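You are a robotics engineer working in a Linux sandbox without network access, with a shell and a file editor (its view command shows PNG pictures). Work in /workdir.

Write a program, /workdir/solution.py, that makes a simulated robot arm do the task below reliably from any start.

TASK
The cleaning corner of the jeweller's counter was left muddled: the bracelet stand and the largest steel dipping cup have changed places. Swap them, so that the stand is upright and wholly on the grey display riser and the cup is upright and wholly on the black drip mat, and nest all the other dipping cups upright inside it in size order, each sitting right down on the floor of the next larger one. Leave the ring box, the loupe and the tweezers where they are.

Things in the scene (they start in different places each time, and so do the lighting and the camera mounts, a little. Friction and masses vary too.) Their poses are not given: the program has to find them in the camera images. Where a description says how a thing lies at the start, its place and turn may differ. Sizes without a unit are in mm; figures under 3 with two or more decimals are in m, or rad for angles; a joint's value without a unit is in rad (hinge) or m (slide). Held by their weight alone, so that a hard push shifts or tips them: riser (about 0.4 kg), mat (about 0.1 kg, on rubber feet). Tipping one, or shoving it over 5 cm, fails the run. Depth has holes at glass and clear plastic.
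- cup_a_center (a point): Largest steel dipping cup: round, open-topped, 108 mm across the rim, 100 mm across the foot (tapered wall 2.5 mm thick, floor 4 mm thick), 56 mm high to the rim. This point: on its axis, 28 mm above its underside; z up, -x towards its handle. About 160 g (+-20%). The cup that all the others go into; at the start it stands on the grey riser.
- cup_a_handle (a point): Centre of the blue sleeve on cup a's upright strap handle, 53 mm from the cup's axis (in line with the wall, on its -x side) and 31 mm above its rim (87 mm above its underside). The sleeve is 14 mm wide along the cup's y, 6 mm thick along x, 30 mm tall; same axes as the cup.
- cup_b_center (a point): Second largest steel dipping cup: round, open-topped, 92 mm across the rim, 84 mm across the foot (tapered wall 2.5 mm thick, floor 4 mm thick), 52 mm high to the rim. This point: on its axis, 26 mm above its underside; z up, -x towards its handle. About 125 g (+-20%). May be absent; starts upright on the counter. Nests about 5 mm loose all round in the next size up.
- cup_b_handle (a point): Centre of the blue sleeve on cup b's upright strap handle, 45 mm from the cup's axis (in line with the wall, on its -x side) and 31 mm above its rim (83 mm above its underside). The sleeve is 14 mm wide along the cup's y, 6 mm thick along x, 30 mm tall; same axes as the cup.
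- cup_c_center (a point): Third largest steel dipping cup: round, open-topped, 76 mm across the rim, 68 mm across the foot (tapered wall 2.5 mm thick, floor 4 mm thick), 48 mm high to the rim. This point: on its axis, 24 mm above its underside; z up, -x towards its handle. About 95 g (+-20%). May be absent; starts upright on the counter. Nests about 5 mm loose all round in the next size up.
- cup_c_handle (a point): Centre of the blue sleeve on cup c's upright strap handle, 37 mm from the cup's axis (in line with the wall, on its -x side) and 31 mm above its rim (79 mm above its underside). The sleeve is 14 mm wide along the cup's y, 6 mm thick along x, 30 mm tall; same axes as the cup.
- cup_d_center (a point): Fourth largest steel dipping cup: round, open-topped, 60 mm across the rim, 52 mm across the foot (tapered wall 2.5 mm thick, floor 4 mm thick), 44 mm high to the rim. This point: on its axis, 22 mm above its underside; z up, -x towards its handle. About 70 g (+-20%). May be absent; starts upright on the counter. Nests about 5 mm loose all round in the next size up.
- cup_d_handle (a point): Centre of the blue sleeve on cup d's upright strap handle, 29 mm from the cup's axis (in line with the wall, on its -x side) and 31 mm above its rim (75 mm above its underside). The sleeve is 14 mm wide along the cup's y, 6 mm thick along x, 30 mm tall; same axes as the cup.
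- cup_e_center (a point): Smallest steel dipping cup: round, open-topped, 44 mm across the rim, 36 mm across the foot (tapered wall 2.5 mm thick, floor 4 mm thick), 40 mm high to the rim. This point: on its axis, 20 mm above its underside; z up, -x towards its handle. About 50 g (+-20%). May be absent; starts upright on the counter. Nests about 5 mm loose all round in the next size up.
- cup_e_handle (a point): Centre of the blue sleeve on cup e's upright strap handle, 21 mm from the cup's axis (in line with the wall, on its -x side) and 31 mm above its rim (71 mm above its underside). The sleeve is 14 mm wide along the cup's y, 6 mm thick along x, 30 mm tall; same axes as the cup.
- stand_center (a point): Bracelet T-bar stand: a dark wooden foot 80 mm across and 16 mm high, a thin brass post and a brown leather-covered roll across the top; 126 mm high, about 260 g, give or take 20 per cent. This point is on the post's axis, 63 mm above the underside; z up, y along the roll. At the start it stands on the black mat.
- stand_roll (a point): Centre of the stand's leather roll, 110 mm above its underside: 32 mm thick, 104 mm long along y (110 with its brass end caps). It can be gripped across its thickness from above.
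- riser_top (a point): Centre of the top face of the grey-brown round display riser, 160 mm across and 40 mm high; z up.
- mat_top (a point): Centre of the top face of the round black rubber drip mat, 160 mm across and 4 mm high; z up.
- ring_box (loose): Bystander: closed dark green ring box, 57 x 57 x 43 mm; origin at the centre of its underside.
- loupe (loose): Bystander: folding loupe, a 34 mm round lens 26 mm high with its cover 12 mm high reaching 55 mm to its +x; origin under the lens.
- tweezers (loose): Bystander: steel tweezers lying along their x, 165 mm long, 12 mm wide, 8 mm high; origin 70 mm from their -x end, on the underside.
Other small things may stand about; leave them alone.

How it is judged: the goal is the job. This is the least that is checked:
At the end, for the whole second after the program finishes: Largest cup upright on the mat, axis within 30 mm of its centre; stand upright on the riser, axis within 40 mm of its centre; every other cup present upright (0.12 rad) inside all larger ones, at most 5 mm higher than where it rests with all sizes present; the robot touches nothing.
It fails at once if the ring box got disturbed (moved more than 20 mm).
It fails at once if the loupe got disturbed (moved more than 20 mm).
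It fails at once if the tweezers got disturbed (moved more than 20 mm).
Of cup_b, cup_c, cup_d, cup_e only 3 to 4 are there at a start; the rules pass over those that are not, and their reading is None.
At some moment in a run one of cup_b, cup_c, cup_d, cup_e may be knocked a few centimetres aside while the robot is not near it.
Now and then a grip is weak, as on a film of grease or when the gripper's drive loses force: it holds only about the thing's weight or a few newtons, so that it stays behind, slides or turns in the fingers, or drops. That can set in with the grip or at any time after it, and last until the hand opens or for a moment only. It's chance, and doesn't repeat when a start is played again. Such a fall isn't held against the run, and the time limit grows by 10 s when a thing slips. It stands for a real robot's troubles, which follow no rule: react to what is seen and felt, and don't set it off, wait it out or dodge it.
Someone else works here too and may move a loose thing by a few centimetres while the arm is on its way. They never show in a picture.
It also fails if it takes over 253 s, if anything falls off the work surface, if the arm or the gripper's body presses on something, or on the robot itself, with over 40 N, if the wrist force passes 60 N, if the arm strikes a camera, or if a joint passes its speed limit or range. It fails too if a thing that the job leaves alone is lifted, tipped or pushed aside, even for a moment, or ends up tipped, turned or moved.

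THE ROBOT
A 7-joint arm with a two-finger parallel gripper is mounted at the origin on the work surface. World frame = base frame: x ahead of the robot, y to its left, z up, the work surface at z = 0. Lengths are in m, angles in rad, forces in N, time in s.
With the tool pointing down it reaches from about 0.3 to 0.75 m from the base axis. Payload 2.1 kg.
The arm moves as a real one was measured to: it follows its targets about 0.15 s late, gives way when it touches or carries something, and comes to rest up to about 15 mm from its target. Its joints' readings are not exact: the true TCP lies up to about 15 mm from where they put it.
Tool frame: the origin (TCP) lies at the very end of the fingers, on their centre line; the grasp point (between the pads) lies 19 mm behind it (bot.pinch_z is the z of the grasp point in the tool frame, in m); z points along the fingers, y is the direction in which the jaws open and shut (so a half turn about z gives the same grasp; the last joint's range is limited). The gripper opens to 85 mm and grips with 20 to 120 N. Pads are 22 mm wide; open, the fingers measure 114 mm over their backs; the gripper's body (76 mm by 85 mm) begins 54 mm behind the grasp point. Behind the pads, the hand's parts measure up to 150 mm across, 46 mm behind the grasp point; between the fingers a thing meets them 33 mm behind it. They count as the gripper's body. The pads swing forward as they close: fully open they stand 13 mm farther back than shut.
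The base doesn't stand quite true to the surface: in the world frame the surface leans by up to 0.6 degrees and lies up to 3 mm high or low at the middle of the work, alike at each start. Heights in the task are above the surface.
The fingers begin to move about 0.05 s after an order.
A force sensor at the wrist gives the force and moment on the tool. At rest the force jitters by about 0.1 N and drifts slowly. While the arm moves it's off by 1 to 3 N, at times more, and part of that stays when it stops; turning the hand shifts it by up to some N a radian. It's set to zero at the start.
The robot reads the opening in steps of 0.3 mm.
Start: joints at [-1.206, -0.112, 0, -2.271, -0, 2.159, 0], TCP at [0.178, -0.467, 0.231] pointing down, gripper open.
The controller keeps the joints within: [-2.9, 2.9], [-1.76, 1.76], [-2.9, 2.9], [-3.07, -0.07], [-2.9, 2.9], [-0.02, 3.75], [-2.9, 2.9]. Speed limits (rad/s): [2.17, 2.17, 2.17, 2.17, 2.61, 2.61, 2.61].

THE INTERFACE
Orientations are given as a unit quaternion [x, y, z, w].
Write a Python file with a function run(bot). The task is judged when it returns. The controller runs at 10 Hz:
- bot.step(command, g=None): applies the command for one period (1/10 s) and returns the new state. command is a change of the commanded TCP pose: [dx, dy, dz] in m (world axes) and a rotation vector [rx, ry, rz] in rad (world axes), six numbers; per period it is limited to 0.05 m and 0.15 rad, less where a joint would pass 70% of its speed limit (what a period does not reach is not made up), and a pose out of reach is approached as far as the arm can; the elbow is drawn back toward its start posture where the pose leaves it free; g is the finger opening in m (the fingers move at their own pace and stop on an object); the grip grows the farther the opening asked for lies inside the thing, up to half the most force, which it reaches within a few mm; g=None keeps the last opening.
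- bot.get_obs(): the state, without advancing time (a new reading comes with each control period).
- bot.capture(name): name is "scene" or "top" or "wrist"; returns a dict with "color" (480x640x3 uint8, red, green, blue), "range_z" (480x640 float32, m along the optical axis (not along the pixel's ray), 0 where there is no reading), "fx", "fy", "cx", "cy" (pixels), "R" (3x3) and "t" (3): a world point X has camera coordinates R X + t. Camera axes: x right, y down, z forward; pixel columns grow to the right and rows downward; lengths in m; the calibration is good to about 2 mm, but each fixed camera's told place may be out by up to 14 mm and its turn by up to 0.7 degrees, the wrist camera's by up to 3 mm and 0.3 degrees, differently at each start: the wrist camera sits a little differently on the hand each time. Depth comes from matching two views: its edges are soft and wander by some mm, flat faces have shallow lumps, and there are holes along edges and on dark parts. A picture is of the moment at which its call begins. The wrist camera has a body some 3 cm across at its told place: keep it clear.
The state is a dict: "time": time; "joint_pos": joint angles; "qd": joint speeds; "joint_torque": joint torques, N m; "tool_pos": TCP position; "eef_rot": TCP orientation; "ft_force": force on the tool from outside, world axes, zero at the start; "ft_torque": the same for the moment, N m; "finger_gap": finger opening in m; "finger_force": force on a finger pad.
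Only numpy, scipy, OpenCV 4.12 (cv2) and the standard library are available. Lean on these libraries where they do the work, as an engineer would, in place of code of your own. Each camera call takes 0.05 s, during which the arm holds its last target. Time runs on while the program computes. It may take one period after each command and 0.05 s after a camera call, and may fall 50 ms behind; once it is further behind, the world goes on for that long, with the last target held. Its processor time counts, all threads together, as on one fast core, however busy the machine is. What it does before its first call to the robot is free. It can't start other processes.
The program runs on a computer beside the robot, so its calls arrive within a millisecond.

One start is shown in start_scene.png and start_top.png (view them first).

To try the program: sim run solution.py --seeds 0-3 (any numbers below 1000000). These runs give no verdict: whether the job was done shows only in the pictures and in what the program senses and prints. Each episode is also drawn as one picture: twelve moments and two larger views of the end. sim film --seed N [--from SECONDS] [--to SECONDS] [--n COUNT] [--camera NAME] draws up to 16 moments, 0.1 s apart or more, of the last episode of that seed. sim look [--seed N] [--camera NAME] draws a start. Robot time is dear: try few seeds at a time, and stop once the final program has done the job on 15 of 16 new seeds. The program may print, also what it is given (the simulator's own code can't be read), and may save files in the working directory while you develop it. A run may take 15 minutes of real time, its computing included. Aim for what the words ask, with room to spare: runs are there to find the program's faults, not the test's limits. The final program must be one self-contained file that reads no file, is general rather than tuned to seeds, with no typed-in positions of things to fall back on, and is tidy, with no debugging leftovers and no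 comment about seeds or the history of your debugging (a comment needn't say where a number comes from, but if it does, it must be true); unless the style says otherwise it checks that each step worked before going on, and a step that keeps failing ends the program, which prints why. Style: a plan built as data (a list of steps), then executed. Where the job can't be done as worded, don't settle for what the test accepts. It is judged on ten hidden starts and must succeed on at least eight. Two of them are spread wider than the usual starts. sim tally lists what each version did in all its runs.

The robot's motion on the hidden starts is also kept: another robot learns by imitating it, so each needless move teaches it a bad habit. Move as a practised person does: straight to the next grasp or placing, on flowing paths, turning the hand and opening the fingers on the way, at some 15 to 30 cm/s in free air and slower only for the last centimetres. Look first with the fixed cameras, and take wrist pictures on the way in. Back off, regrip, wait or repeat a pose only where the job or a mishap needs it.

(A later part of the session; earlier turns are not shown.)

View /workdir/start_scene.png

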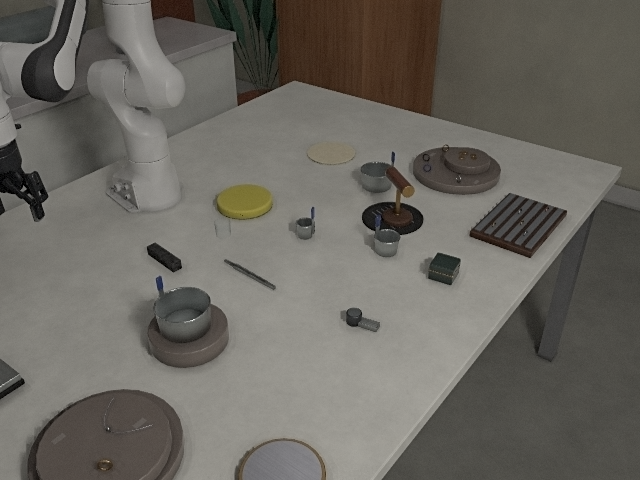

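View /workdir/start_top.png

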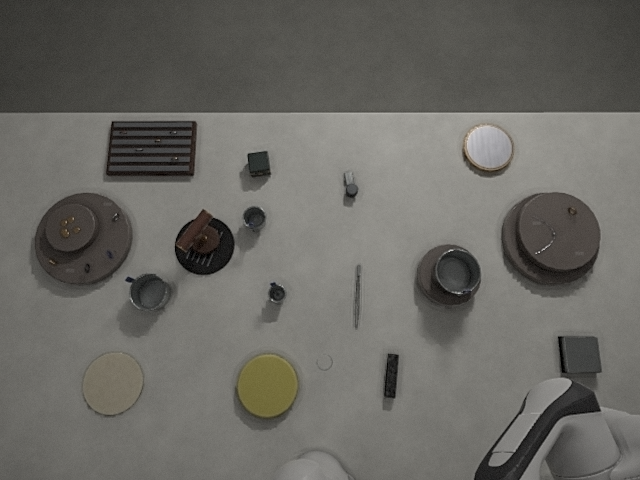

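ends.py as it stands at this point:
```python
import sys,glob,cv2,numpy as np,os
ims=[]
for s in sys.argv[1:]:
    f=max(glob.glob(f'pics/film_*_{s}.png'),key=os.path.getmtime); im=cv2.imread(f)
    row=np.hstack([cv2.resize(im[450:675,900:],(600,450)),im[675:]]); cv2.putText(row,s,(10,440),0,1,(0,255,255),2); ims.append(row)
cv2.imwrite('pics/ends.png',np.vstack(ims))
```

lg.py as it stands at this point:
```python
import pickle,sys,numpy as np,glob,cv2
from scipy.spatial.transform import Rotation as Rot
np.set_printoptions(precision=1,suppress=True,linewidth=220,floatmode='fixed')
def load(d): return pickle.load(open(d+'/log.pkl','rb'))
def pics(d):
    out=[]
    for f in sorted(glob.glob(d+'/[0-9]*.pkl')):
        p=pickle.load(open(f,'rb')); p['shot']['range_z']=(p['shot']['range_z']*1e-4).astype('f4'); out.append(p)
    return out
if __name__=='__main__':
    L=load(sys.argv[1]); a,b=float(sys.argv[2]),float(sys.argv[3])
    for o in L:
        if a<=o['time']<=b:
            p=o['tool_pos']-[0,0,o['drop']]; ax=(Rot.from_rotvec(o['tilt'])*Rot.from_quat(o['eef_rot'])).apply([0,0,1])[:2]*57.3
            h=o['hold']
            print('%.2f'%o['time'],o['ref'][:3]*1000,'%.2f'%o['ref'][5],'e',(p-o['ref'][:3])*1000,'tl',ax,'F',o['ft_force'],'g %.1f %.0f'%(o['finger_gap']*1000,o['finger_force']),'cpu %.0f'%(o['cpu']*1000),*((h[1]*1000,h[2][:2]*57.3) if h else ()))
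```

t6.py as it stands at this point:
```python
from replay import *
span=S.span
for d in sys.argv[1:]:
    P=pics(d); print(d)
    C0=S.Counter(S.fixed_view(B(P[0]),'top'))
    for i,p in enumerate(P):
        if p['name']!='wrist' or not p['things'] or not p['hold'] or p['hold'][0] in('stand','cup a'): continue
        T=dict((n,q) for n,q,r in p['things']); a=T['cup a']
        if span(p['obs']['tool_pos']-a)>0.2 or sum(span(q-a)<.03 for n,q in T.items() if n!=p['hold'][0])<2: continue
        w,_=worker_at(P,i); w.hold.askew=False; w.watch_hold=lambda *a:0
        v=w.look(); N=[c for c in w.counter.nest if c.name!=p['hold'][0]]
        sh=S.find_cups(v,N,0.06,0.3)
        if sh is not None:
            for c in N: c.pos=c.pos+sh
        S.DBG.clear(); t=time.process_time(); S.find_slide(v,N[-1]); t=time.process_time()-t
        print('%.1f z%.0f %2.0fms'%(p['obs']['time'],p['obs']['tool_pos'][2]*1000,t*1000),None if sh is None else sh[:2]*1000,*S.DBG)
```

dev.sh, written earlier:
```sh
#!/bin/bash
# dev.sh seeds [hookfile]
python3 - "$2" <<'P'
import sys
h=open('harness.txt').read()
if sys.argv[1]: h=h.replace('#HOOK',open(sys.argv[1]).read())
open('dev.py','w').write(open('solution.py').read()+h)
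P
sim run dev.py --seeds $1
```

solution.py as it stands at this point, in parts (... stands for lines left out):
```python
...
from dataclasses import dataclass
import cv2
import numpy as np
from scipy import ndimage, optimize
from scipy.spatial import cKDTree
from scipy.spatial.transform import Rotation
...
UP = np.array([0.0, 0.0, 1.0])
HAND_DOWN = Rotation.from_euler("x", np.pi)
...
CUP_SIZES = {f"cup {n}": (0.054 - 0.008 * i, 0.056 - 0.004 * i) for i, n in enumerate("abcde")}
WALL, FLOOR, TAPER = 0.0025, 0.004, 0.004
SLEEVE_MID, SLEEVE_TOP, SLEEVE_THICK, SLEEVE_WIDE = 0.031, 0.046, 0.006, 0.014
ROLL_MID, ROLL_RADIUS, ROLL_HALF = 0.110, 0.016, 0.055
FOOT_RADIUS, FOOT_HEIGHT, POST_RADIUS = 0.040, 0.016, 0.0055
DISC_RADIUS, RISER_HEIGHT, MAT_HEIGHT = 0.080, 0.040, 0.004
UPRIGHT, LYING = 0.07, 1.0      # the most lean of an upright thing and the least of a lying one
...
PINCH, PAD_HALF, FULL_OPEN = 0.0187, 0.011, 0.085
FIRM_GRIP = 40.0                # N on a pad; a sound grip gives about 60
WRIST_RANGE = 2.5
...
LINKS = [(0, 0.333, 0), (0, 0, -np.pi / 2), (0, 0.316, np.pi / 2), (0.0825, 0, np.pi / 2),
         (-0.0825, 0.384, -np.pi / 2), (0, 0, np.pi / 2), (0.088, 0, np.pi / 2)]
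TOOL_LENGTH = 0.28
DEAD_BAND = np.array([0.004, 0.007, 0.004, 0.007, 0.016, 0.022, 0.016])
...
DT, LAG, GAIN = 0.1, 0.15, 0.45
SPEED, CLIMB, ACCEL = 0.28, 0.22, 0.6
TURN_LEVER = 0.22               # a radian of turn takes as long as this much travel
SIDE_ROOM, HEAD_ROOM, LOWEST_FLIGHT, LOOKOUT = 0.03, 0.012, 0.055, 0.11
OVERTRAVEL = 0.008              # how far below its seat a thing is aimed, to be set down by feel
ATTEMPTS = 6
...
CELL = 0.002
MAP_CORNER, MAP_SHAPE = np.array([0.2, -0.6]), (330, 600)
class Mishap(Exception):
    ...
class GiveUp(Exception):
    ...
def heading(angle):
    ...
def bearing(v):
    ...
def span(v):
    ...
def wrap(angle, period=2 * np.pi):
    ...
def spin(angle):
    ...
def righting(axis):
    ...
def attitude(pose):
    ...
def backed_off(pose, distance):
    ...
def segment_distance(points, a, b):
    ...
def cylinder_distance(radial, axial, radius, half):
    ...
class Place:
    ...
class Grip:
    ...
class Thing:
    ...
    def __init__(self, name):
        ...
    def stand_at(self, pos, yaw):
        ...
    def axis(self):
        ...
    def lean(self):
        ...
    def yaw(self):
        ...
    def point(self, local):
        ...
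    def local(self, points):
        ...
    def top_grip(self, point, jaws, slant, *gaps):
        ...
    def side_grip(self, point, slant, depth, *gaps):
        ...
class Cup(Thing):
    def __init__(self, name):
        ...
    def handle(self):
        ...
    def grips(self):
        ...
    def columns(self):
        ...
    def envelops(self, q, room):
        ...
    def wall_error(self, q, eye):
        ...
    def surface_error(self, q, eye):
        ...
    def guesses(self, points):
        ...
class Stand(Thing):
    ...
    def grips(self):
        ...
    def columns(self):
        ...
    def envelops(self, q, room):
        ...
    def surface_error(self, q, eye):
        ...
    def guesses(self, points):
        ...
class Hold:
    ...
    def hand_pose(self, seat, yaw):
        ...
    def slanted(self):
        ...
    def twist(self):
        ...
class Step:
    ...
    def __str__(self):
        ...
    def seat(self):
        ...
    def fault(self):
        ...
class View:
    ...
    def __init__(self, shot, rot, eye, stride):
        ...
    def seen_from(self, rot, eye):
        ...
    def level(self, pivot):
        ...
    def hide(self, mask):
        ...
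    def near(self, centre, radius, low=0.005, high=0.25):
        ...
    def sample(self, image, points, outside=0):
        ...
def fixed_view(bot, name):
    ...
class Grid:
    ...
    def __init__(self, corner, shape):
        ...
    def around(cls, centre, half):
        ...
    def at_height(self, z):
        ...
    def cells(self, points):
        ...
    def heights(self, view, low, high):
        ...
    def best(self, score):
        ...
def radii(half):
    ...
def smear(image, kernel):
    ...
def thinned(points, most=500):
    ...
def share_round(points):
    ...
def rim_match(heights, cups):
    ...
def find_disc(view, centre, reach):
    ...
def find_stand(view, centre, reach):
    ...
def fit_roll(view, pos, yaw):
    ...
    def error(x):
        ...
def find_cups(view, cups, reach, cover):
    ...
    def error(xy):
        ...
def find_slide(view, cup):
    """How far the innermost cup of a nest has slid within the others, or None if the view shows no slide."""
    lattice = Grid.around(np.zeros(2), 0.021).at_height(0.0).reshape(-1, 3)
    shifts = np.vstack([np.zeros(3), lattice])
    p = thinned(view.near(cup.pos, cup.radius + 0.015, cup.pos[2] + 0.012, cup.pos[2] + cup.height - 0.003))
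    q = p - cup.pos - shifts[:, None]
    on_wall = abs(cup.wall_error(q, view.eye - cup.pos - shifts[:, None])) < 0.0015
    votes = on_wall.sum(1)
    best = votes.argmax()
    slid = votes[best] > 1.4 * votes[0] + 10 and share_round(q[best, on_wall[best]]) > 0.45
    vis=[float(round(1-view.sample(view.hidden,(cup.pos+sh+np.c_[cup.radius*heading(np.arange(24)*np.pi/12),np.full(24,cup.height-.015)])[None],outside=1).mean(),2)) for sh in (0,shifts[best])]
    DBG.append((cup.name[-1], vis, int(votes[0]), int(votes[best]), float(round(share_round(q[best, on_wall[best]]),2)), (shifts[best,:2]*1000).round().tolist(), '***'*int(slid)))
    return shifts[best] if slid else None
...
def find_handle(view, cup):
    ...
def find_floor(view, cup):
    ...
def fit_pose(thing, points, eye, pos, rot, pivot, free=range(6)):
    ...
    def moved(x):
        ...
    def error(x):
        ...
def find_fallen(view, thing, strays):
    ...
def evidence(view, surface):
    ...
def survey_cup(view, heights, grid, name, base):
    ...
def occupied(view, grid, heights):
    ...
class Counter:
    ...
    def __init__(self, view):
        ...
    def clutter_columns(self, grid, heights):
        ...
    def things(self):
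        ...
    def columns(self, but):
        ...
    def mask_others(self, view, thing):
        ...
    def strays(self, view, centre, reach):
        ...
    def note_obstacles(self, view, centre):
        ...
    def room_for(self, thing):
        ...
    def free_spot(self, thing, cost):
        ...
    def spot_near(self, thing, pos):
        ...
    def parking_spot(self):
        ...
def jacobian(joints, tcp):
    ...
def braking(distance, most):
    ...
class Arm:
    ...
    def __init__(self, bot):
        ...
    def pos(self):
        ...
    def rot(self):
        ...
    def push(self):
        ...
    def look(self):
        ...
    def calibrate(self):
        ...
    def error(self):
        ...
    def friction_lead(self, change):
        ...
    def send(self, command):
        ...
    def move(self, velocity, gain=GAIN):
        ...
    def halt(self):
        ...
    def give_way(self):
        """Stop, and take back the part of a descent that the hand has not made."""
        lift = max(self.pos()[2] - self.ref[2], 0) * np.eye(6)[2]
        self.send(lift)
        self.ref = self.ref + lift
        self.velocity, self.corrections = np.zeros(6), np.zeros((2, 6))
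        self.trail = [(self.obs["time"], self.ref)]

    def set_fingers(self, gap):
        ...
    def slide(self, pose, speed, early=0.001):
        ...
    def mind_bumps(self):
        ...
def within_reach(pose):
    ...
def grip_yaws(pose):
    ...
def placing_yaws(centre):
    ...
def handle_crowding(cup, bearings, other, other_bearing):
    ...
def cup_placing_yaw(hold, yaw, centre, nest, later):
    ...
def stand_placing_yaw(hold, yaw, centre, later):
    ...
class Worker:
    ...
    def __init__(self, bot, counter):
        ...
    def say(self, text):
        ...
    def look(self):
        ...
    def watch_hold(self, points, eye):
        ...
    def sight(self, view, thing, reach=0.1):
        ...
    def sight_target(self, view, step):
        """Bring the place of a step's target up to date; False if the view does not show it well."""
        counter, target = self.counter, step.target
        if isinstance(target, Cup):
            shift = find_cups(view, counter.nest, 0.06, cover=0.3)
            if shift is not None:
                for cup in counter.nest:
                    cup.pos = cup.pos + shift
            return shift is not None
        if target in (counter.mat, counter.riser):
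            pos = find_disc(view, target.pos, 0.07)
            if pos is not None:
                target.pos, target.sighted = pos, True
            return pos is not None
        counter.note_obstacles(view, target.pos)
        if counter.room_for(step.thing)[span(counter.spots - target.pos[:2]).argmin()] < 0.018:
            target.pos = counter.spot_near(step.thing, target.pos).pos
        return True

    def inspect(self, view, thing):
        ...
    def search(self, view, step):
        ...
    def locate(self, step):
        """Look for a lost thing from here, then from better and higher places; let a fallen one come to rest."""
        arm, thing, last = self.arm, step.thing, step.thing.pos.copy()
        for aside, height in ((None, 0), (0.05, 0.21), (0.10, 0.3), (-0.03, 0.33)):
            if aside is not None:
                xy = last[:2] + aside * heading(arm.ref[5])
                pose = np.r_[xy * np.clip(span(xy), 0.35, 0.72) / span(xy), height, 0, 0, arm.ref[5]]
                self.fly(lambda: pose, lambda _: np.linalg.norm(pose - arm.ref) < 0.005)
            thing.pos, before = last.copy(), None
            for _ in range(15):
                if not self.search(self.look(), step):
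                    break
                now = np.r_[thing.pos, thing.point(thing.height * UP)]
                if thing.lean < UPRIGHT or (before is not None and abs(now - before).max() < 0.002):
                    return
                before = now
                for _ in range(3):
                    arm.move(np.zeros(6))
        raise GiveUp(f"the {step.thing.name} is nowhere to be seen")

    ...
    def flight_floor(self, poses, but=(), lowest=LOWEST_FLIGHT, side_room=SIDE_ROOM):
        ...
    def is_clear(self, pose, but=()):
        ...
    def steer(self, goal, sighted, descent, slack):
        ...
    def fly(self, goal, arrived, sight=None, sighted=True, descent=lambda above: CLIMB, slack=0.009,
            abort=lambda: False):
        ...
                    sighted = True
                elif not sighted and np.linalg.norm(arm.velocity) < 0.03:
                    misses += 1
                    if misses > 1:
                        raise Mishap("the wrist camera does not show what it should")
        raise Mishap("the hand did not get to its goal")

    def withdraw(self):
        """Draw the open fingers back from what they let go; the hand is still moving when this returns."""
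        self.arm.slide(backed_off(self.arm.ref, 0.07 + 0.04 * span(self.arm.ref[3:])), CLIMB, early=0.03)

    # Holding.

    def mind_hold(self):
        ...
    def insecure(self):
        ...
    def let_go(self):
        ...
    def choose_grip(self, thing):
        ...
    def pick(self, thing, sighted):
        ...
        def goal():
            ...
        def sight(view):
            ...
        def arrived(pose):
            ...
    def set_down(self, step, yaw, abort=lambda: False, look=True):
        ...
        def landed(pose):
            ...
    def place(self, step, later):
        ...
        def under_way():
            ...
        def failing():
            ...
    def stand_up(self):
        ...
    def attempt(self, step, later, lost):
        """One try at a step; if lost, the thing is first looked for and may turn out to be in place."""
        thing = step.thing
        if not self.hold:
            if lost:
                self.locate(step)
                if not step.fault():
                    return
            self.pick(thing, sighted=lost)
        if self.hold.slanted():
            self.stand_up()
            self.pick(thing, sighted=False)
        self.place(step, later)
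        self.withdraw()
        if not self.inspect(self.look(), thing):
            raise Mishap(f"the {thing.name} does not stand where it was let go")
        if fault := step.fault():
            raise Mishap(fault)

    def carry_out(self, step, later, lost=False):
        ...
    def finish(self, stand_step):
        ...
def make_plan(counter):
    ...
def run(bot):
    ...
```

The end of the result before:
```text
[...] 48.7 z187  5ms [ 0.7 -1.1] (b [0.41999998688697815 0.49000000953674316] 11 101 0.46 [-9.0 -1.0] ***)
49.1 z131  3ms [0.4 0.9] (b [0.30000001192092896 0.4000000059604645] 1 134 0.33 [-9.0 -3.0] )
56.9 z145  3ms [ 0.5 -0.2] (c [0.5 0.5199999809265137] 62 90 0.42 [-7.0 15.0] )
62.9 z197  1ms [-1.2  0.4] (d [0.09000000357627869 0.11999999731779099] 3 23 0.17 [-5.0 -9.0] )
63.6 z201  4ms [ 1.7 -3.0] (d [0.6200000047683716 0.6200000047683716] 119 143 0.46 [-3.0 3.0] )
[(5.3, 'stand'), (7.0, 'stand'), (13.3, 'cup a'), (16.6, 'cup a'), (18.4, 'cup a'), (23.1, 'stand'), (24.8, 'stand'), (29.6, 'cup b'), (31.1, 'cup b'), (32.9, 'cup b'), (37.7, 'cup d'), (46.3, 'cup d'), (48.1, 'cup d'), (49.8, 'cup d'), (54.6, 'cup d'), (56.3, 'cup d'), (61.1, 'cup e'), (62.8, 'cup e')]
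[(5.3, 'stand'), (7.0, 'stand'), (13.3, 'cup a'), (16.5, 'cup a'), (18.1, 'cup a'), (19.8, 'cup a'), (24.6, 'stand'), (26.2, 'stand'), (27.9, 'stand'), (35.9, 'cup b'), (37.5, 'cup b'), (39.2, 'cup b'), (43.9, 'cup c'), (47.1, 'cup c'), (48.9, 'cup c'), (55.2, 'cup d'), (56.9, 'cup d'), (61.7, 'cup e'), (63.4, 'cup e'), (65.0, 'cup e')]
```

```bash
cd /workdir && python3 - <<'P'
import re
s=open('solution.py').read()
def rep(a,b):
    global s
    assert s.count(a)==1,a
    s=s.replace(a,b)
s=re.sub(r"    vis=\[.*\n    DBG.append.*\n","",s); rep("DBG=[]\n","")
rep("on_wall[best]]) > 0.45","on_wall[best]]) > 0.55")
rep('''                    cup.pos = cup.pos + shift
            return shift is not None
''','''                    cup.pos = cup.pos + shift
            slide = find_slide(view, counter.nest[-1]) if len(counter.nest) > 1 else None
            if slide is not None:
                counter.nest[-1].pos += slide
            return shift is not None or slide is not None
''')
rep("counter.nest[-1].pos += slide","counter.nest[-1].pos = counter.nest[-1].pos + slide")
rep('''                xy = last[:2] + aside * heading(arm.ref[5])
                pose = np.r_[xy * np.clip(span(xy), 0.35, 0.72) / span(xy), height, 0, 0, arm.ref[5]]
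                self.fly(lambda: pose, lambda _: np.linalg.norm(pose - arm.ref) < 0.005)
''','''                self.overlook(last, aside, height)
''')
rep('''    def withdraw(self):''','''    def overlook(self, pos, aside, height):
        """Fly to a pose above pos, with the fingers aside from it so that the camera sees past them."""
        xy = pos[:2] + aside * heading(self.arm.ref[5])
        pose = np.r_[xy * np.clip(span(xy), 0.35, 0.72) / span(xy), height, 0, 0, self.arm.ref[5]]
        pose[2] = max(height, self.flight_floor(pose[None])[0])
        self.fly(lambda: pose, lambda _: np.linalg.norm(pose - self.arm.ref) < 0.005)

    def withdraw(self):''')
rep('''            self.pick(thing, sighted=lost)
''','''            self.pick(thing, sighted=lost)
        elif not self.hold.slanted():
            self.overlook(step.seat(), 0.08, 0.21)
            self.sight_target(self.look(), step)
''')
rep('''        """One try at a step; if lost, the thing is first looked for and may turn out to be in place."""
''','''        """One try at a step.

        A lost thing is first looked for and may turn out to be in place. With the thing still in the hand
        from the try before, the target is first looked at afresh.
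        """
''')
open('solution.py','w').write(s)
P
grep -n DBG solution.py; sed -n '/^def find_slide/,/^def find_handle/p' solution.py
cat > hook_off.txt <<'P'
_st=Worker.sight_target; _say=Worker.say; _caught=set()
def _s2(self,text):
    if 'caught' in text or 'met' in text: _caught.add(self.hold and self.hold.thing.name)
    _say(self,text)
def _st2(self,view,step):
    n=step.thing.name
    if n=='cup d' and n not in _caught and self.hold and isinstance(step.target,Cup):
        if 'x' not in _caught: _caught.add('x'); step.target.pos=step.target.pos+[0.0,0.014,0]
        return True
    return _st(self,view,step)
Worker.sight_target=_st2; Worker.say=_s2
P
./dev.sh 207 hook_off.txt 2>&1 | cut -c1-250
```

```text
def find_slide(view, cup):
    """How far the innermost cup of a nest has slid within the others, or None if the view shows no slide."""
    lattice = Grid.around(np.zeros(2), 0.021).at_height(0.0).reshape(-1, 3)
    shifts = np.vstack([np.zeros(3), lattice])
    p = thinned(view.near(cup.pos, cup.radius + 0.015, cup.pos[2] + 0.012, cup.pos[2] + cup.height - 0.003))
    q = p - cup.pos - shifts[:, None]
    on_wall = abs(cup.wall_error(q, view.eye - cup.pos - shifts[:, None])) < 0.0015
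    votes = on_wall.sum(1)
    best = votes.argmax()
    slid = votes[best] > 1.4 * votes[0] + 10 and share_round(q[best, on_wall[best]]) > 0.55
    return shifts[best] if slid else None


def find_handle(view, cup):
seed 207: ran (53.66 s, 0.31 s of it while the program computed)
  peaks (forces smoothed over 0.04 s; joint_speed as a share of its limit): {'wrist_N': 14.82, 'joint_speed': 0.57}; upsets: ['cup_c was moved 16 mm at 6.3 s', 'cup_d knocked at 41.6 s']
  printed:
    plan: stand to a free spot; cup a to mat; stand to riser; cup c to cup a; cup d to cup c; cup e to cup d
      8.2 s  stand to a free spot: done
     15.7 s  cup a to mat: done
     22.5 s  stand to riser: done
     29.8 s  cup c to cup a: done
     35.5 s  cup d to cup c: the cup d caught on something 43 mm above its seat
     35.6 s  cup d to cup c: the hand met something
     41.0 s  cup d to cup c: done
     51.5 s  cup e to cup d: done
     52.3 s  all in place
    data/r_222323689
seed 207 drawn, picture: /workdir/pics/film_59_207.png
1 run
```

```bash
cd /workdir && python3 - <<'P'
s=open('solution.py').read()
a='''        self.trail = [(self.obs["time"], self.ref)]

'''
assert s.count(a)==1
s=s.replace(a,'''        self.trail, self.forces = [(self.obs["time"], self.ref)], self.forces[-1:]

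''')
open('solution.py','w').write(s)
P
awk 'length>120' solution.py; md5sum solution.py; sim run solution.py --seeds 300-303 2>&1 | cut -c1-250 | grep -v "done$"; python3 ends.py 300 301 302 303
```

View /workdir/pics/ends.png

```text
f33655d61ae42da1584927ed83e921dd  solution.py
seed 300: ran (53.83 s, 0.33 s of it while the program computed)
  peaks (forces smoothed over 0.04 s; joint_speed as a share of its limit): {'wrist_N': 7.45, 'joint_speed': 0.61}; upsets: ['cup_c was moved 15 mm at 7.4 s']
  printed:
    plan: stand to a free spot; cup a to mat; stand to riser; cup c to cup a; cup d to cup c; cup e to cup d
     52.4 s  all in place
seed 301: ran (49.63 s, 0.33 s of it while the program computed)
  peaks (forces smoothed over 0.04 s; joint_speed as a share of its limit): {'wrist_N': 7.04, 'joint_speed': 0.62}; upsets: ['cup_b was moved 23 mm at 11.6 s']
  printed:
    plan: stand to a free spot; cup a to mat; stand to riser; cup b to cup a; cup c to cup b; cup d to cup c
     48.2 s  all in place
seed 302: ran (67.39 s, 0.34 s of it while the program computed)
  peaks (forces smoothed over 0.04 s; joint_speed as a share of its limit): {'wrist_N': 7.0, 'joint_speed': 0.6}; upsets: ['cup_b was moved 35 mm at 3.4 s']
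  printed:
    plan: stand to a free spot; cup a to mat; stand to riser; cup b to cup a; cup c to cup b; cup d to cup c; cup e to cup d
     60.6 s  cup e to cup d: the grip on the cup e was failing, so it was set down
     66.0 s  all in place
seed 303: ran (56.98 s, 0.33 s of it while the program computed)
  peaks (forces smoothed over 0.04 s; joint_speed as a share of its limit): {'wrist_N': 6.18, 'joint_speed': 0.61}
  printed:
    plan: stand to a free spot; cup a to mat; stand to riser; cup b to cup a; cup c to cup b; cup d to cup c; cup e to cup d
     55.6 s  all in place
seed 300 drawn, picture: /workdir/pics/film_63_300.png
seed 301 drawn, picture: /workdir/pics/film_63_301.png
seed 302 drawn, picture: /workdir/pics/film_63_302.png
seed 303 drawn, picture: /workdir/pics/film_63_303.png
4 run
```

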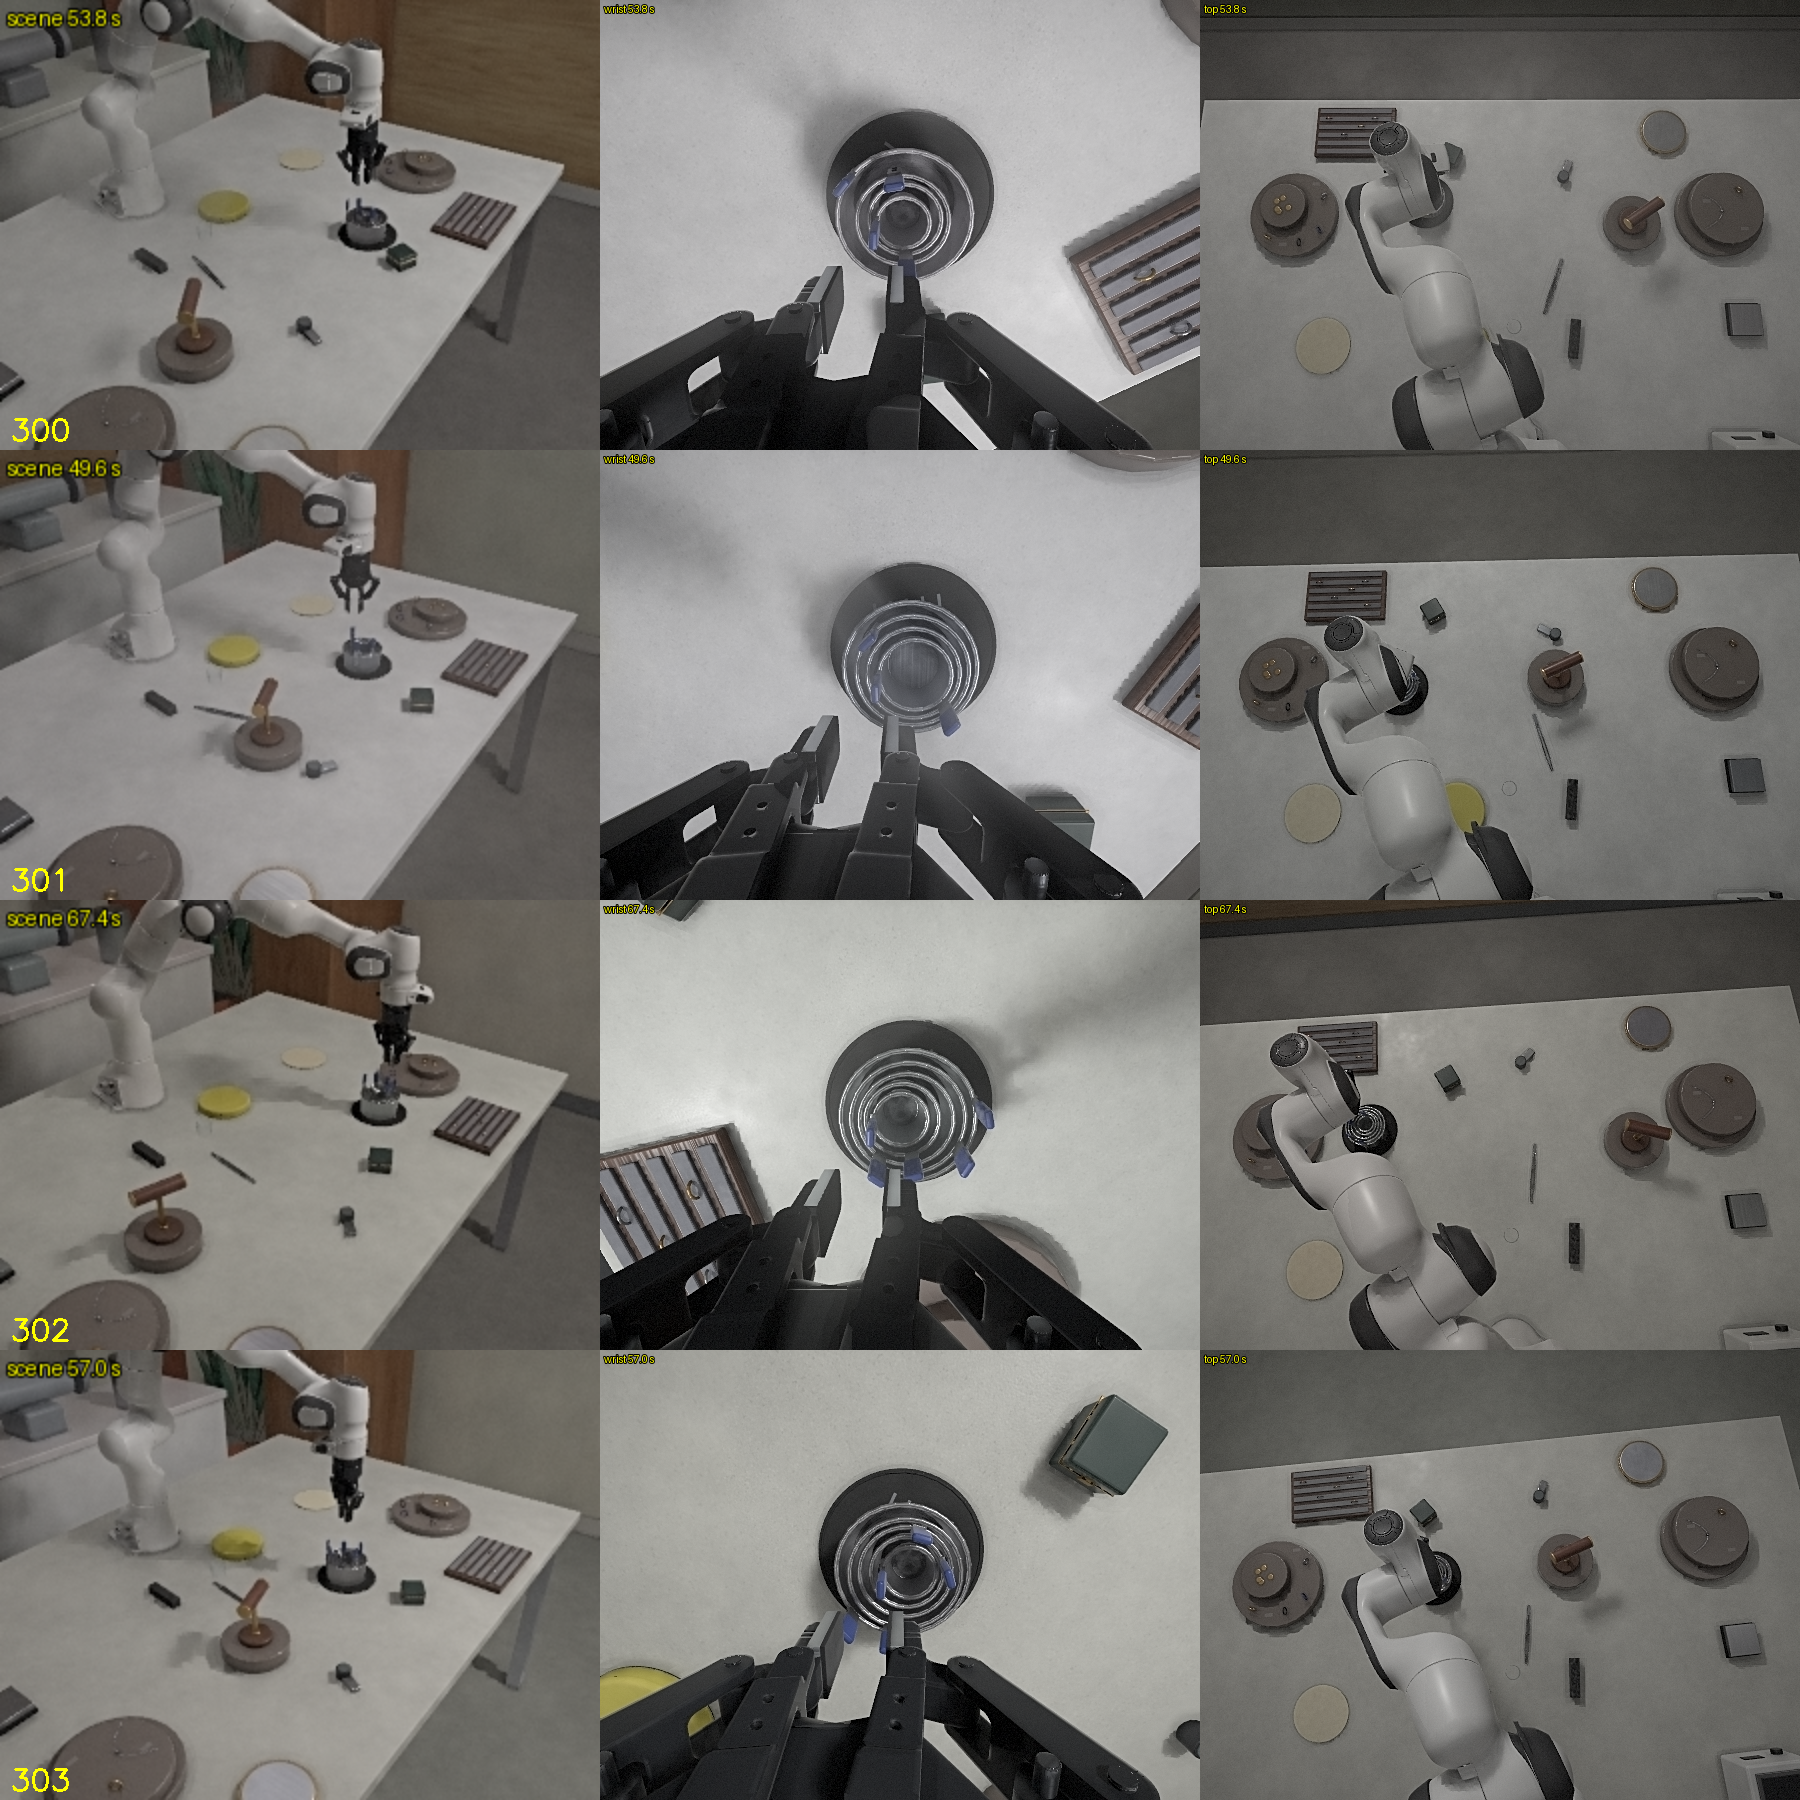

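```bash
cd /workdir && sim run solution.py --seeds 304-307 2>&1 | cut -c1-250 | grep -v "done$"; python3 ends.py 304 305 306 307
```

View /workdir/pics/ends.png

```text
seed 304: ran (53.41 s, 0.31 s of it while the program computed)
  peaks (forces smoothed over 0.04 s; joint_speed as a share of its limit): {'wrist_N': 8.47, 'joint_speed': 0.73}
  printed:
    plan: stand to a free spot; cup a to mat; stand to riser; cup b to cup a; cup c to cup b; cup d to cup c
     45.8 s  cup d to cup c: the grip on the cup d was failing, so it was set down
     52.0 s  all in place
seed 305: ran (66.5 s, 0.35 s of it while the program computed)
  peaks (forces smoothed over 0.04 s; joint_speed as a share of its limit): {'wrist_N': 10.34, 'joint_speed': 0.63}; upsets: ['cup_b was moved 32 mm at 3.2 s', 'cup_c knocked at 16.3 s']
  printed:
    plan: stand to a free spot; cup a to mat; stand to riser; cup b to cup a; cup c to cup b; cup d to cup c; cup e to cup d
     31.4 s  cup b to cup a: the grip on the cup b was failing, so it was set down
     65.1 s  all in place
seed 306: ran (59.53 s, 0.33 s of it while the program computed)
  peaks (forces smoothed over 0.04 s; joint_speed as a share of its limit): {'wrist_N': 8.86, 'joint_speed': 0.62}; upsets: ['cup_b was moved 31 mm at 1.6 s']
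  printed:
    plan: stand to a free spot; cup a to mat; stand to riser; cup b to cup a; cup c to cup b; cup d to cup c; cup e to cup d
     52.4 s  cup e to cup d: the cup e caught on something 85 mm above its seat
     58.1 s  all in place
seed 307: ran (54.53 s, 0.33 s of it while the program computed)
  peaks (forces smoothed over 0.04 s; joint_speed as a share of its limit): {'wrist_N': 7.89, 'joint_speed': 0.67}
  printed:
    plan: stand to a free spot; cup a to mat; stand to riser; cup b to cup a; cup d to cup b; cup e to cup d
     28.1 s  cup b to cup a: the grip on the cup b was failing, so it was set down
     37.5 s  cup d to cup b: the grip on the cup d was failing, so it was set down
     53.1 s  all in place
seed 304 drawn, picture: /workdir/pics/film_67_304.png
seed 305 drawn, picture: /workdir/pics/film_67_305.png
seed 306 drawn, picture: /workdir/pics/film_67_306.png
seed 307 drawn, picture: /workdir/pics/film_67_307.png
4 run
```

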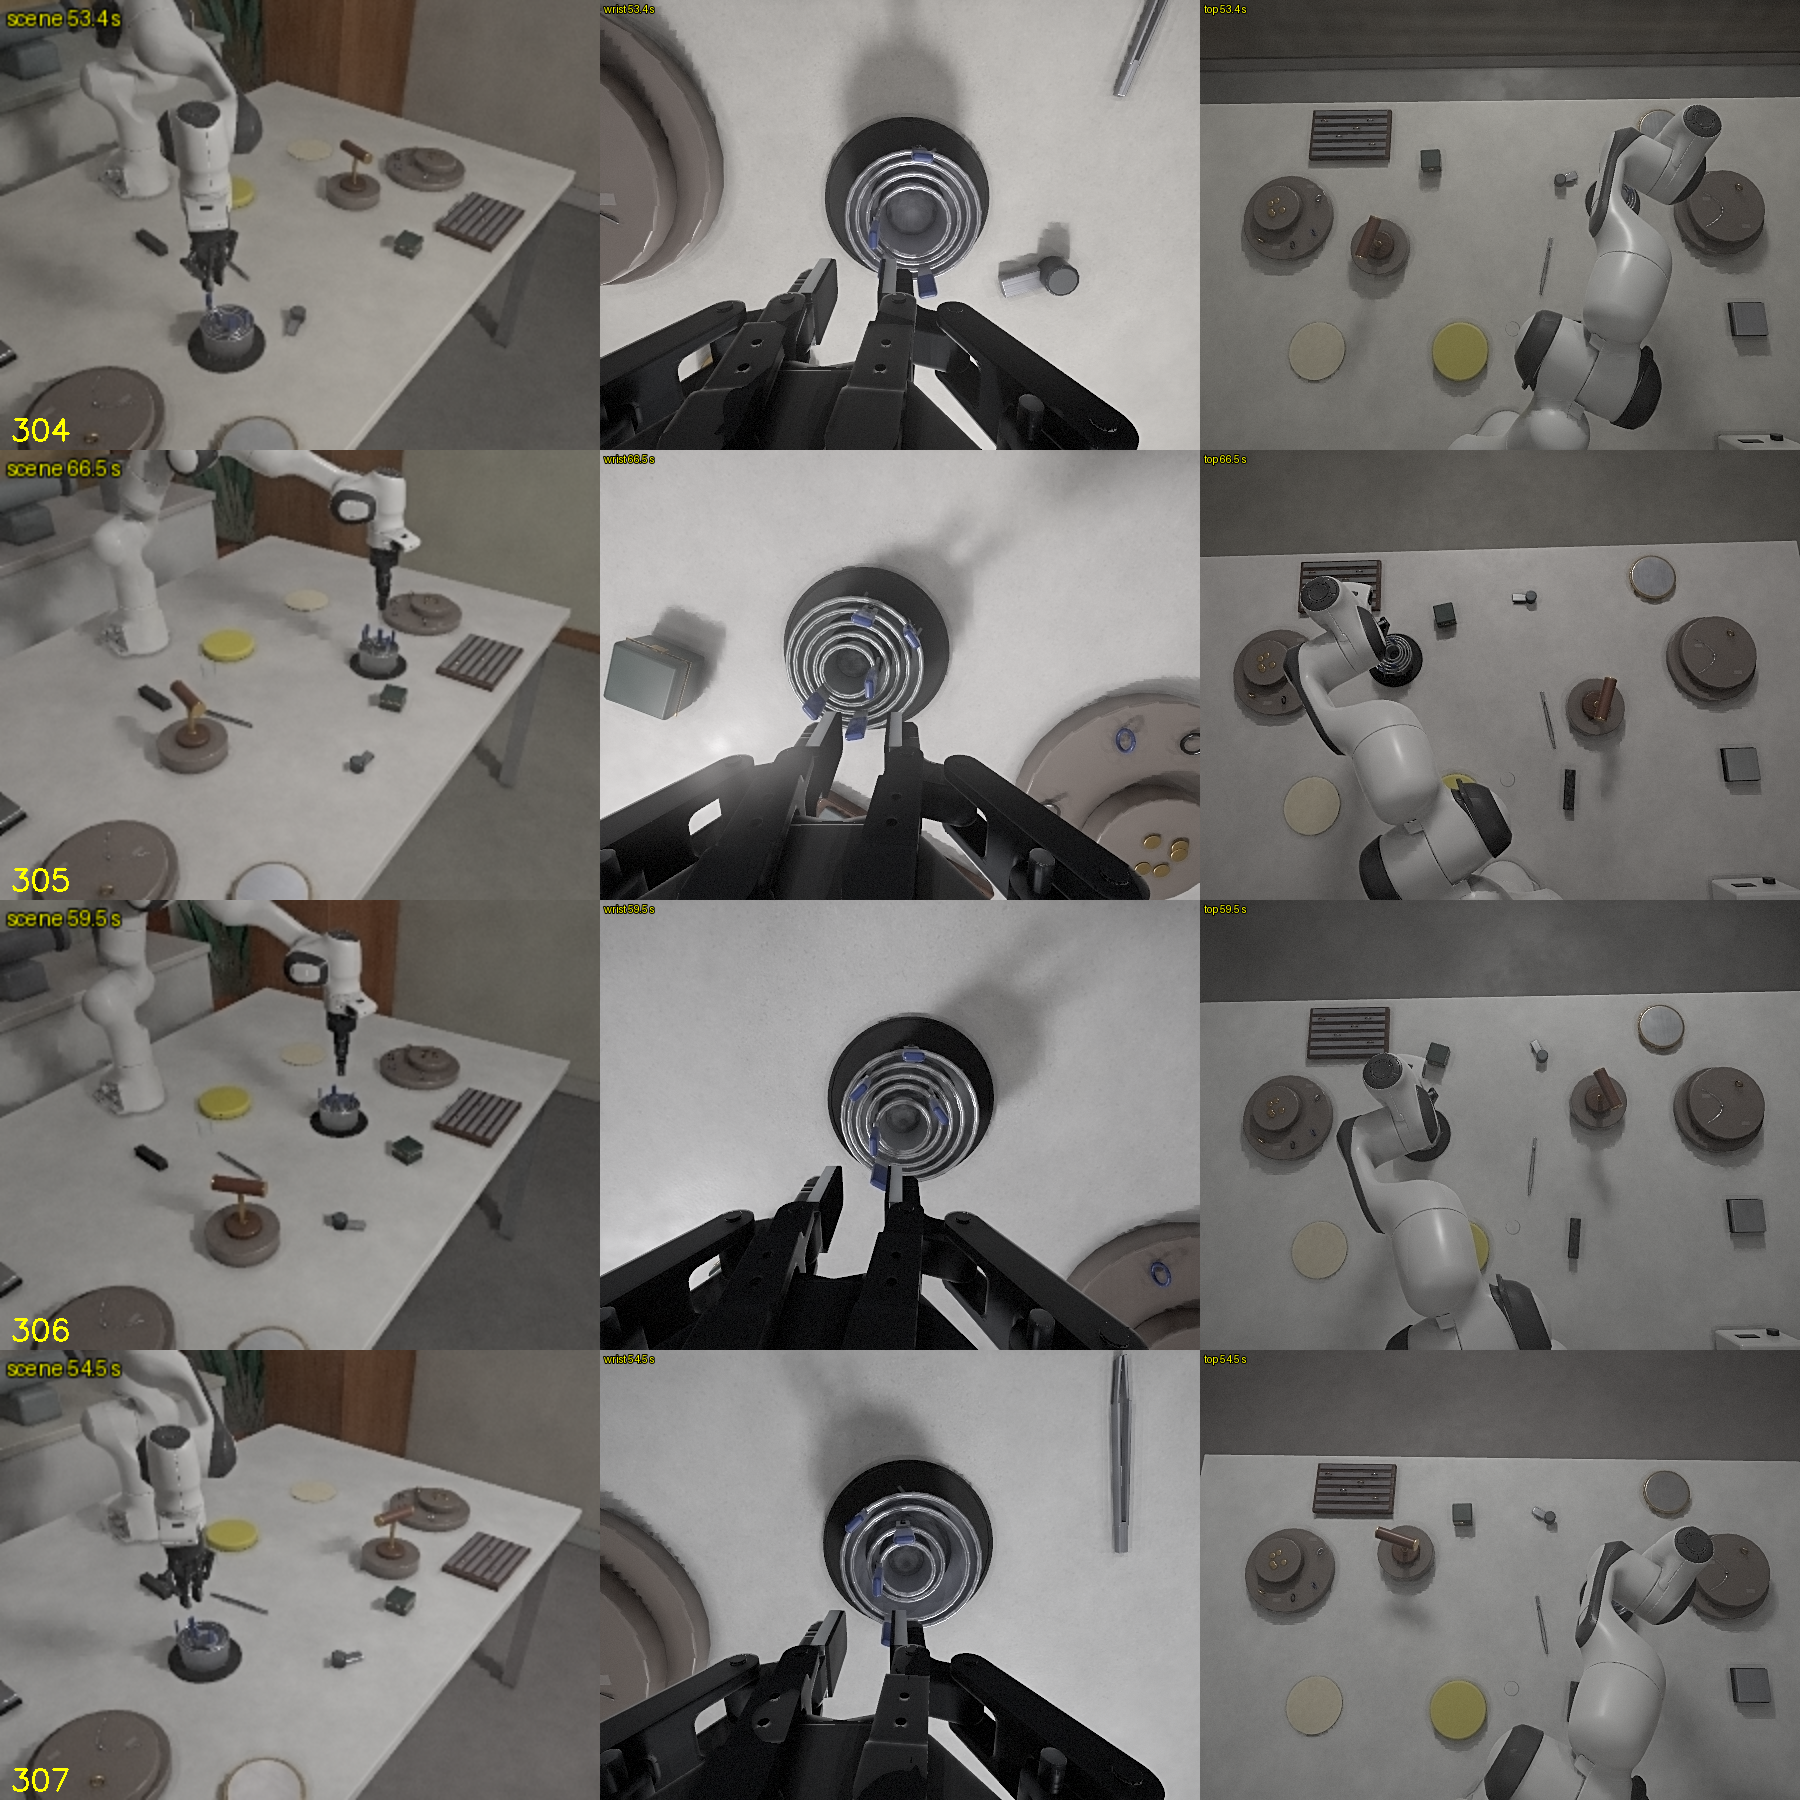

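```bash
cd /workdir && ./dev.sh 306 2>&1 | cut -c1-250 | tee out.txt; d=$(grep -o 'data/r_[0-9]*' out.txt); t=$(grep -E "cup d to cup c: done" out.txt | awk '{print $1}'); python3 lg.py $d $(python3 -c "print($t+4)") $(python3 -c "print($t+8)") | cut -c1-150; python3 t6.py $d 2>&1 | tail -3
```

```text
seed 306: ran (58.89 s, 0.34 s of it while the program computed)
  peaks (forces smoothed over 0.04 s; joint_speed as a share of its limit): {'wrist_N': 9.97, 'joint_speed': 0.65}; upsets: ['cup_b was moved 31 mm at 1.6 s']
  printed:
    plan: stand to a free spot; cup a to mat; stand to riser; cup b to cup a; cup c to cup b; cup d to cup c; cup e to cup d
      6.3 s  stand to a free spot: the grip on the stand was failing, so it was set down
     11.4 s  stand to a free spot: done
     19.9 s  cup a to mat: done
     27.1 s  stand to riser: done
     35.0 s  cup b to cup a: done
     42.1 s  cup c to cup b: done
     48.9 s  cup d to cup c: done
     56.7 s  cup e to cup d: done
     57.5 s  all in place
    data/r_222649414
seed 306 drawn, picture: /workdir/pics/film_68_306.png
1 run
53.04 [667.0 125.1 150.7] -0.20 e [ 2.9 -1.5  3.1] tl [ 0.0 -0.2] F [0.5 0.7 2.2] g 4.8 61 cpu 24 [ -0.3 -21.0  53.2] [1.0 0.0]
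53.14 [659.0 131.9 165.4] -0.13 e [ 4.7 -3.5 -2.3] tl [-0.2 -0.3] F [-1.3  0.3  0.1] g 4.8 61 cpu 2 [ -0.3 -21.0  53.2] [1.0 0.0]
53.24 [651.9 137.9 176.5] -0.08 e [ 5.3 -2.7 -5.9] tl [-0.3 -0.2] F [-0.5 -0.4  0.4] g 4.8 61 cpu 2 [ -0.3 -21.0  53.2] [1.0 0.0]
53.39 [642.1 146.2 184.4] 0.01 e [ 5.2  0.4 -1.2] tl [0.2 0.1] F [ 0.7  1.3 -0.9] g 4.8 61 cpu 24 [ -0.3 -21.0  53.2] [1.0 0.0]
53.49 [629.7 156.7 189.8] 0.11 e [10.2 -3.5 -0.1] tl [0.4 0.3] F [-0.2 -0.8 -1.5] g 4.8 61 cpu 0 [ -0.3 -21.0  53.2] [1.0 0.0]
53.59 [616.1 168.4 193.1] 0.23 e [13.0 -5.1  1.6] tl [0.6 0.6] F [-0.1 -0.4 -1.5] g 4.8 61 cpu 1 [ -0.3 -21.0  53.2] [1.0 0.0]
53.74 [604.7 178.1 194.9] 0.32 e [4.5 0.2 2.9] tl [0.7 0.7] F [ 0.6  0.1 -1.9] g 4.8 61 cpu 28 [ -0.3 -21.0  53.2] [1.0 0.0]
53.84 [595.4 186.2 195.8] 0.40 e [ 4.4 -3.5  1.7] tl [0.8 0.8] F [ 0.7  0.2 -1.2] g 4.8 61 cpu 0 [ -0.3 -21.0  53.2] [1.0 0.0]
53.94 [588.1 192.6 193.3] 0.46 e [ 3.1 -5.3  1.8] tl [0.8 0.8] F [-0.8  0.3 -0.1] g 4.8 61 cpu 0 [ -0.3 -21.0  53.2] [1.0 0.0]
54.09 [582.7 197.3 189.7] 0.50 e [-1.2 -2.4  0.2] tl [0.9 0.8] F [-0.3 -0.1 -1.0] g 4.8 61 cpu 24 [ -0.3 -21.0  53.2] [1.0 0.0]
54.19 [578.8 200.7 182.4] 0.54 e [-0.5 -2.8  3.0] tl [1.0 0.9] F [-0.4 -1.1 -1.1] g 4.8 61 cpu 0 [ -0.3 -21.0  53.2] [1.0 0.0]
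54.29 [576.3 203.0 177.6] 0.56 e [-1.9 -2.2  2.0] tl [0.9 0.9] F [ 0.7 -0.6 -0.8] g 4.8 61 cpu 2 [ -0.3 -21.0  53.2] [1.0 0.0]
54.44 [574.8 204.3 174.7] 0.57 e [-4.6  0.1 -0.5] tl [0.9 0.8] F [ 0.3  0.2 -0.5] g 4.8 61 cpu 24 [ -0.3 -21.0  53.2] [1.0 0.0]
54.54 [574.2 205.5 165.8] 0.58 e [-6.4 -0.3  3.7] tl [0.7 0.8] F [-0.3 -0.3  0.6] g 4.8 61 cpu 0 [ -0.3 -21.0  53.2] [1.0 0.0]
54.64 [573.8 206.2 150.9] 0.58 e [-8.4  0.2  6.6] tl [0.4 0.9] F [ 0.3 -0.2  1.0] g 4.8 61 cpu 0 [ -0.3 -21.0  53.2] [1.0 0.0]
54.79 [573.7 206.5 143.4] 0.58 e [-6.7  0.6 -4.5] tl [0.3 1.0] F [-1.0  0.2 -2.4] g 4.8 61 cpu 24 [ -0.3 -21.0  53.2] [1.0 0.0]
54.89 [573.8 207.0 141.7] 0.58 e [-4.8 -0.2 -7.3] tl [0.5 1.1] F [-0.5 -0.5 -0.9] g 4.8 61 cpu 0 [ -0.3 -21.0  53.2] [1.0 0.0]
54.99 [573.8 207.3 135.3] 0.58 e [-3.1 -0.6 -1.2] tl [0.8 1.1] F [-0.7 -0.9 -1.0] g 4.8 61 cpu 2 [ -0.3 -21.0  53.2] [1.0 0.0]
55.14 [573.8 207.4 122.9] 0.58 e [-1.9 -0.8  5.3] tl [0.8 1.0] F [-0.9 -0.1 -1.0] g 4.8 61 cpu 24 [ -0.3 -21.0  53.2] [1.0 0.0]
55.24 [574.2 207.8 110.8] 0.58 e [-1.5 -1.4  8.9] tl [0.7 1.0] F [ 0.3 -0.6 -0.5] g 4.8 61 cpu 1 [ -0.3 -21.0  53.2] [1.0 0.0]
55.34 [574.3 208.0 100.2] 0.58 e [-0.8 -1.7  7.0] tl [0.6 1.0] F [ 0.1 -0.2 -1.0] g 4.8 61 cpu 0 [ -0.3 -21.0  53.2] [1.0 0.0]
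55.44 [574.4 208.1  91.5] 0.58 e [-0.1 -1.5  2.0] tl [0.4 1.0] F [-1.6 -1.1 -0.6] g 4.8 61 cpu 2 [ -0.3 -21.0  53.2] [1.0 0.0]
55.54 [574.4 208.1  85.0] 0.58 e [ 0.4 -0.3 -1.4] tl [0.4 1.1] F [-0.2 -0.5 -1.6] g 4.8 61 cpu 0 [ -0.3 -21.0  53.2] [1.0 0.0]
55.64 [574.4 208.1  80.1] 0.58 e [ 0.9  0.9 -1.5] tl [0.6 1.1] F [-0.6 -0.9 -1.3] g 4.8 61 cpu 2 [ -0.3 -21.0  53.2] [1.0 0.0]
55.74 [574.4 208.1  76.5] 0.58 e [1.4 1.6 0.7] tl [0.8 1.0] F [-0.1 -0.3 -1.3] g 4.8 61 cpu 0 [ -0.3 -21.0  53.2] [1.0 0.0]
55.84 [574.4 208.1  73.5] 0.58 e [1.7 1.5 3.4] tl [0.9 0.8] F [-0.3 -0.4 -0.5] g 4.8 61 cpu 1 [ -0.3 -21.0  53.2] [1.0 0.0]
55.94 [574.4 208.1  70.5] 0.58 e [1.5 0.9 4.8] tl [0.9 0.7] F [-0.3 -0.5 -1.2] g 4.8 61 cpu 2 [ -0.3 -21.0  53.2] [1.0 0.0]
56.04 [574.4 208.2  68.0] 0.58 e [1.9 0.5 5.8] tl [1.1 0.7] F [-0.7 -0.7  6.0] g 4.8 62 cpu 0 [ -0.3 -21.0  53.2] [1.0 0.0]
56.14 [574.4 208.2  66.7] 0.58 e [1.9 0.5 7.0] tl [1.1 0.6] F [-1.2 -1.0  7.3] g 4.8 62 cpu 0 [ -0.3 -21.0  53.2] [1.0 0.0]
56.24 [574.4 208.2  73.8] 0.58 e [ 1.9  0.6 -0.1] tl [1.1 0.6] F [-0.3 -0.3 -0.5] g 10.9 0 cpu 0
56.34 [574.4 208.2  73.8] 0.58 e [ 2.0  0.2 -0.2] tl [1.1 0.5] F [-0.0 -0.3 -0.0] g 21.8 0 cpu 0
56.44 [574.4 208.2  73.8] 0.58 e [ 2.0 -0.1 -0.3] tl [1.1 0.4] F [-0.4 -0.3 -0.3] g 22.1 0 cpu 0
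56.54 [574.1 208.0  79.8] 0.58 e [ 2.6  0.2 -5.3] tl [1.2 0.4] F [-0.1 -0.7 -1.5] g 22.1 0 cpu 0
56.64 [573.9 207.8  91.8] 0.58 e [  3.7   0.3 -10.4] tl [1.4 0.4] F [ 0.3 -1.1 -2.0] g 22.1 0 cpu 0
56.74 [573.7 207.7 107.9] 0.58 e [  6.3   0.6 -10.1] tl [1.7 0.4] F [-1.3 -1.4 -1.2] g 22.1 0 cpu 0
56.89 [573.6 207.6 120.3] 0.58 e [7.8 1.2 7.2] tl [2.1 0.5] F [ 0.3 -0.1  1.2] g 22.1 0 cpu 8
    S.DBG.clear(); t=time.process_time(); S.find_slide(v,N[-1]); t=time.process_time()-t
    ^^^^^
AttributeError: module 'solution' has no attribute 'DBG'
```

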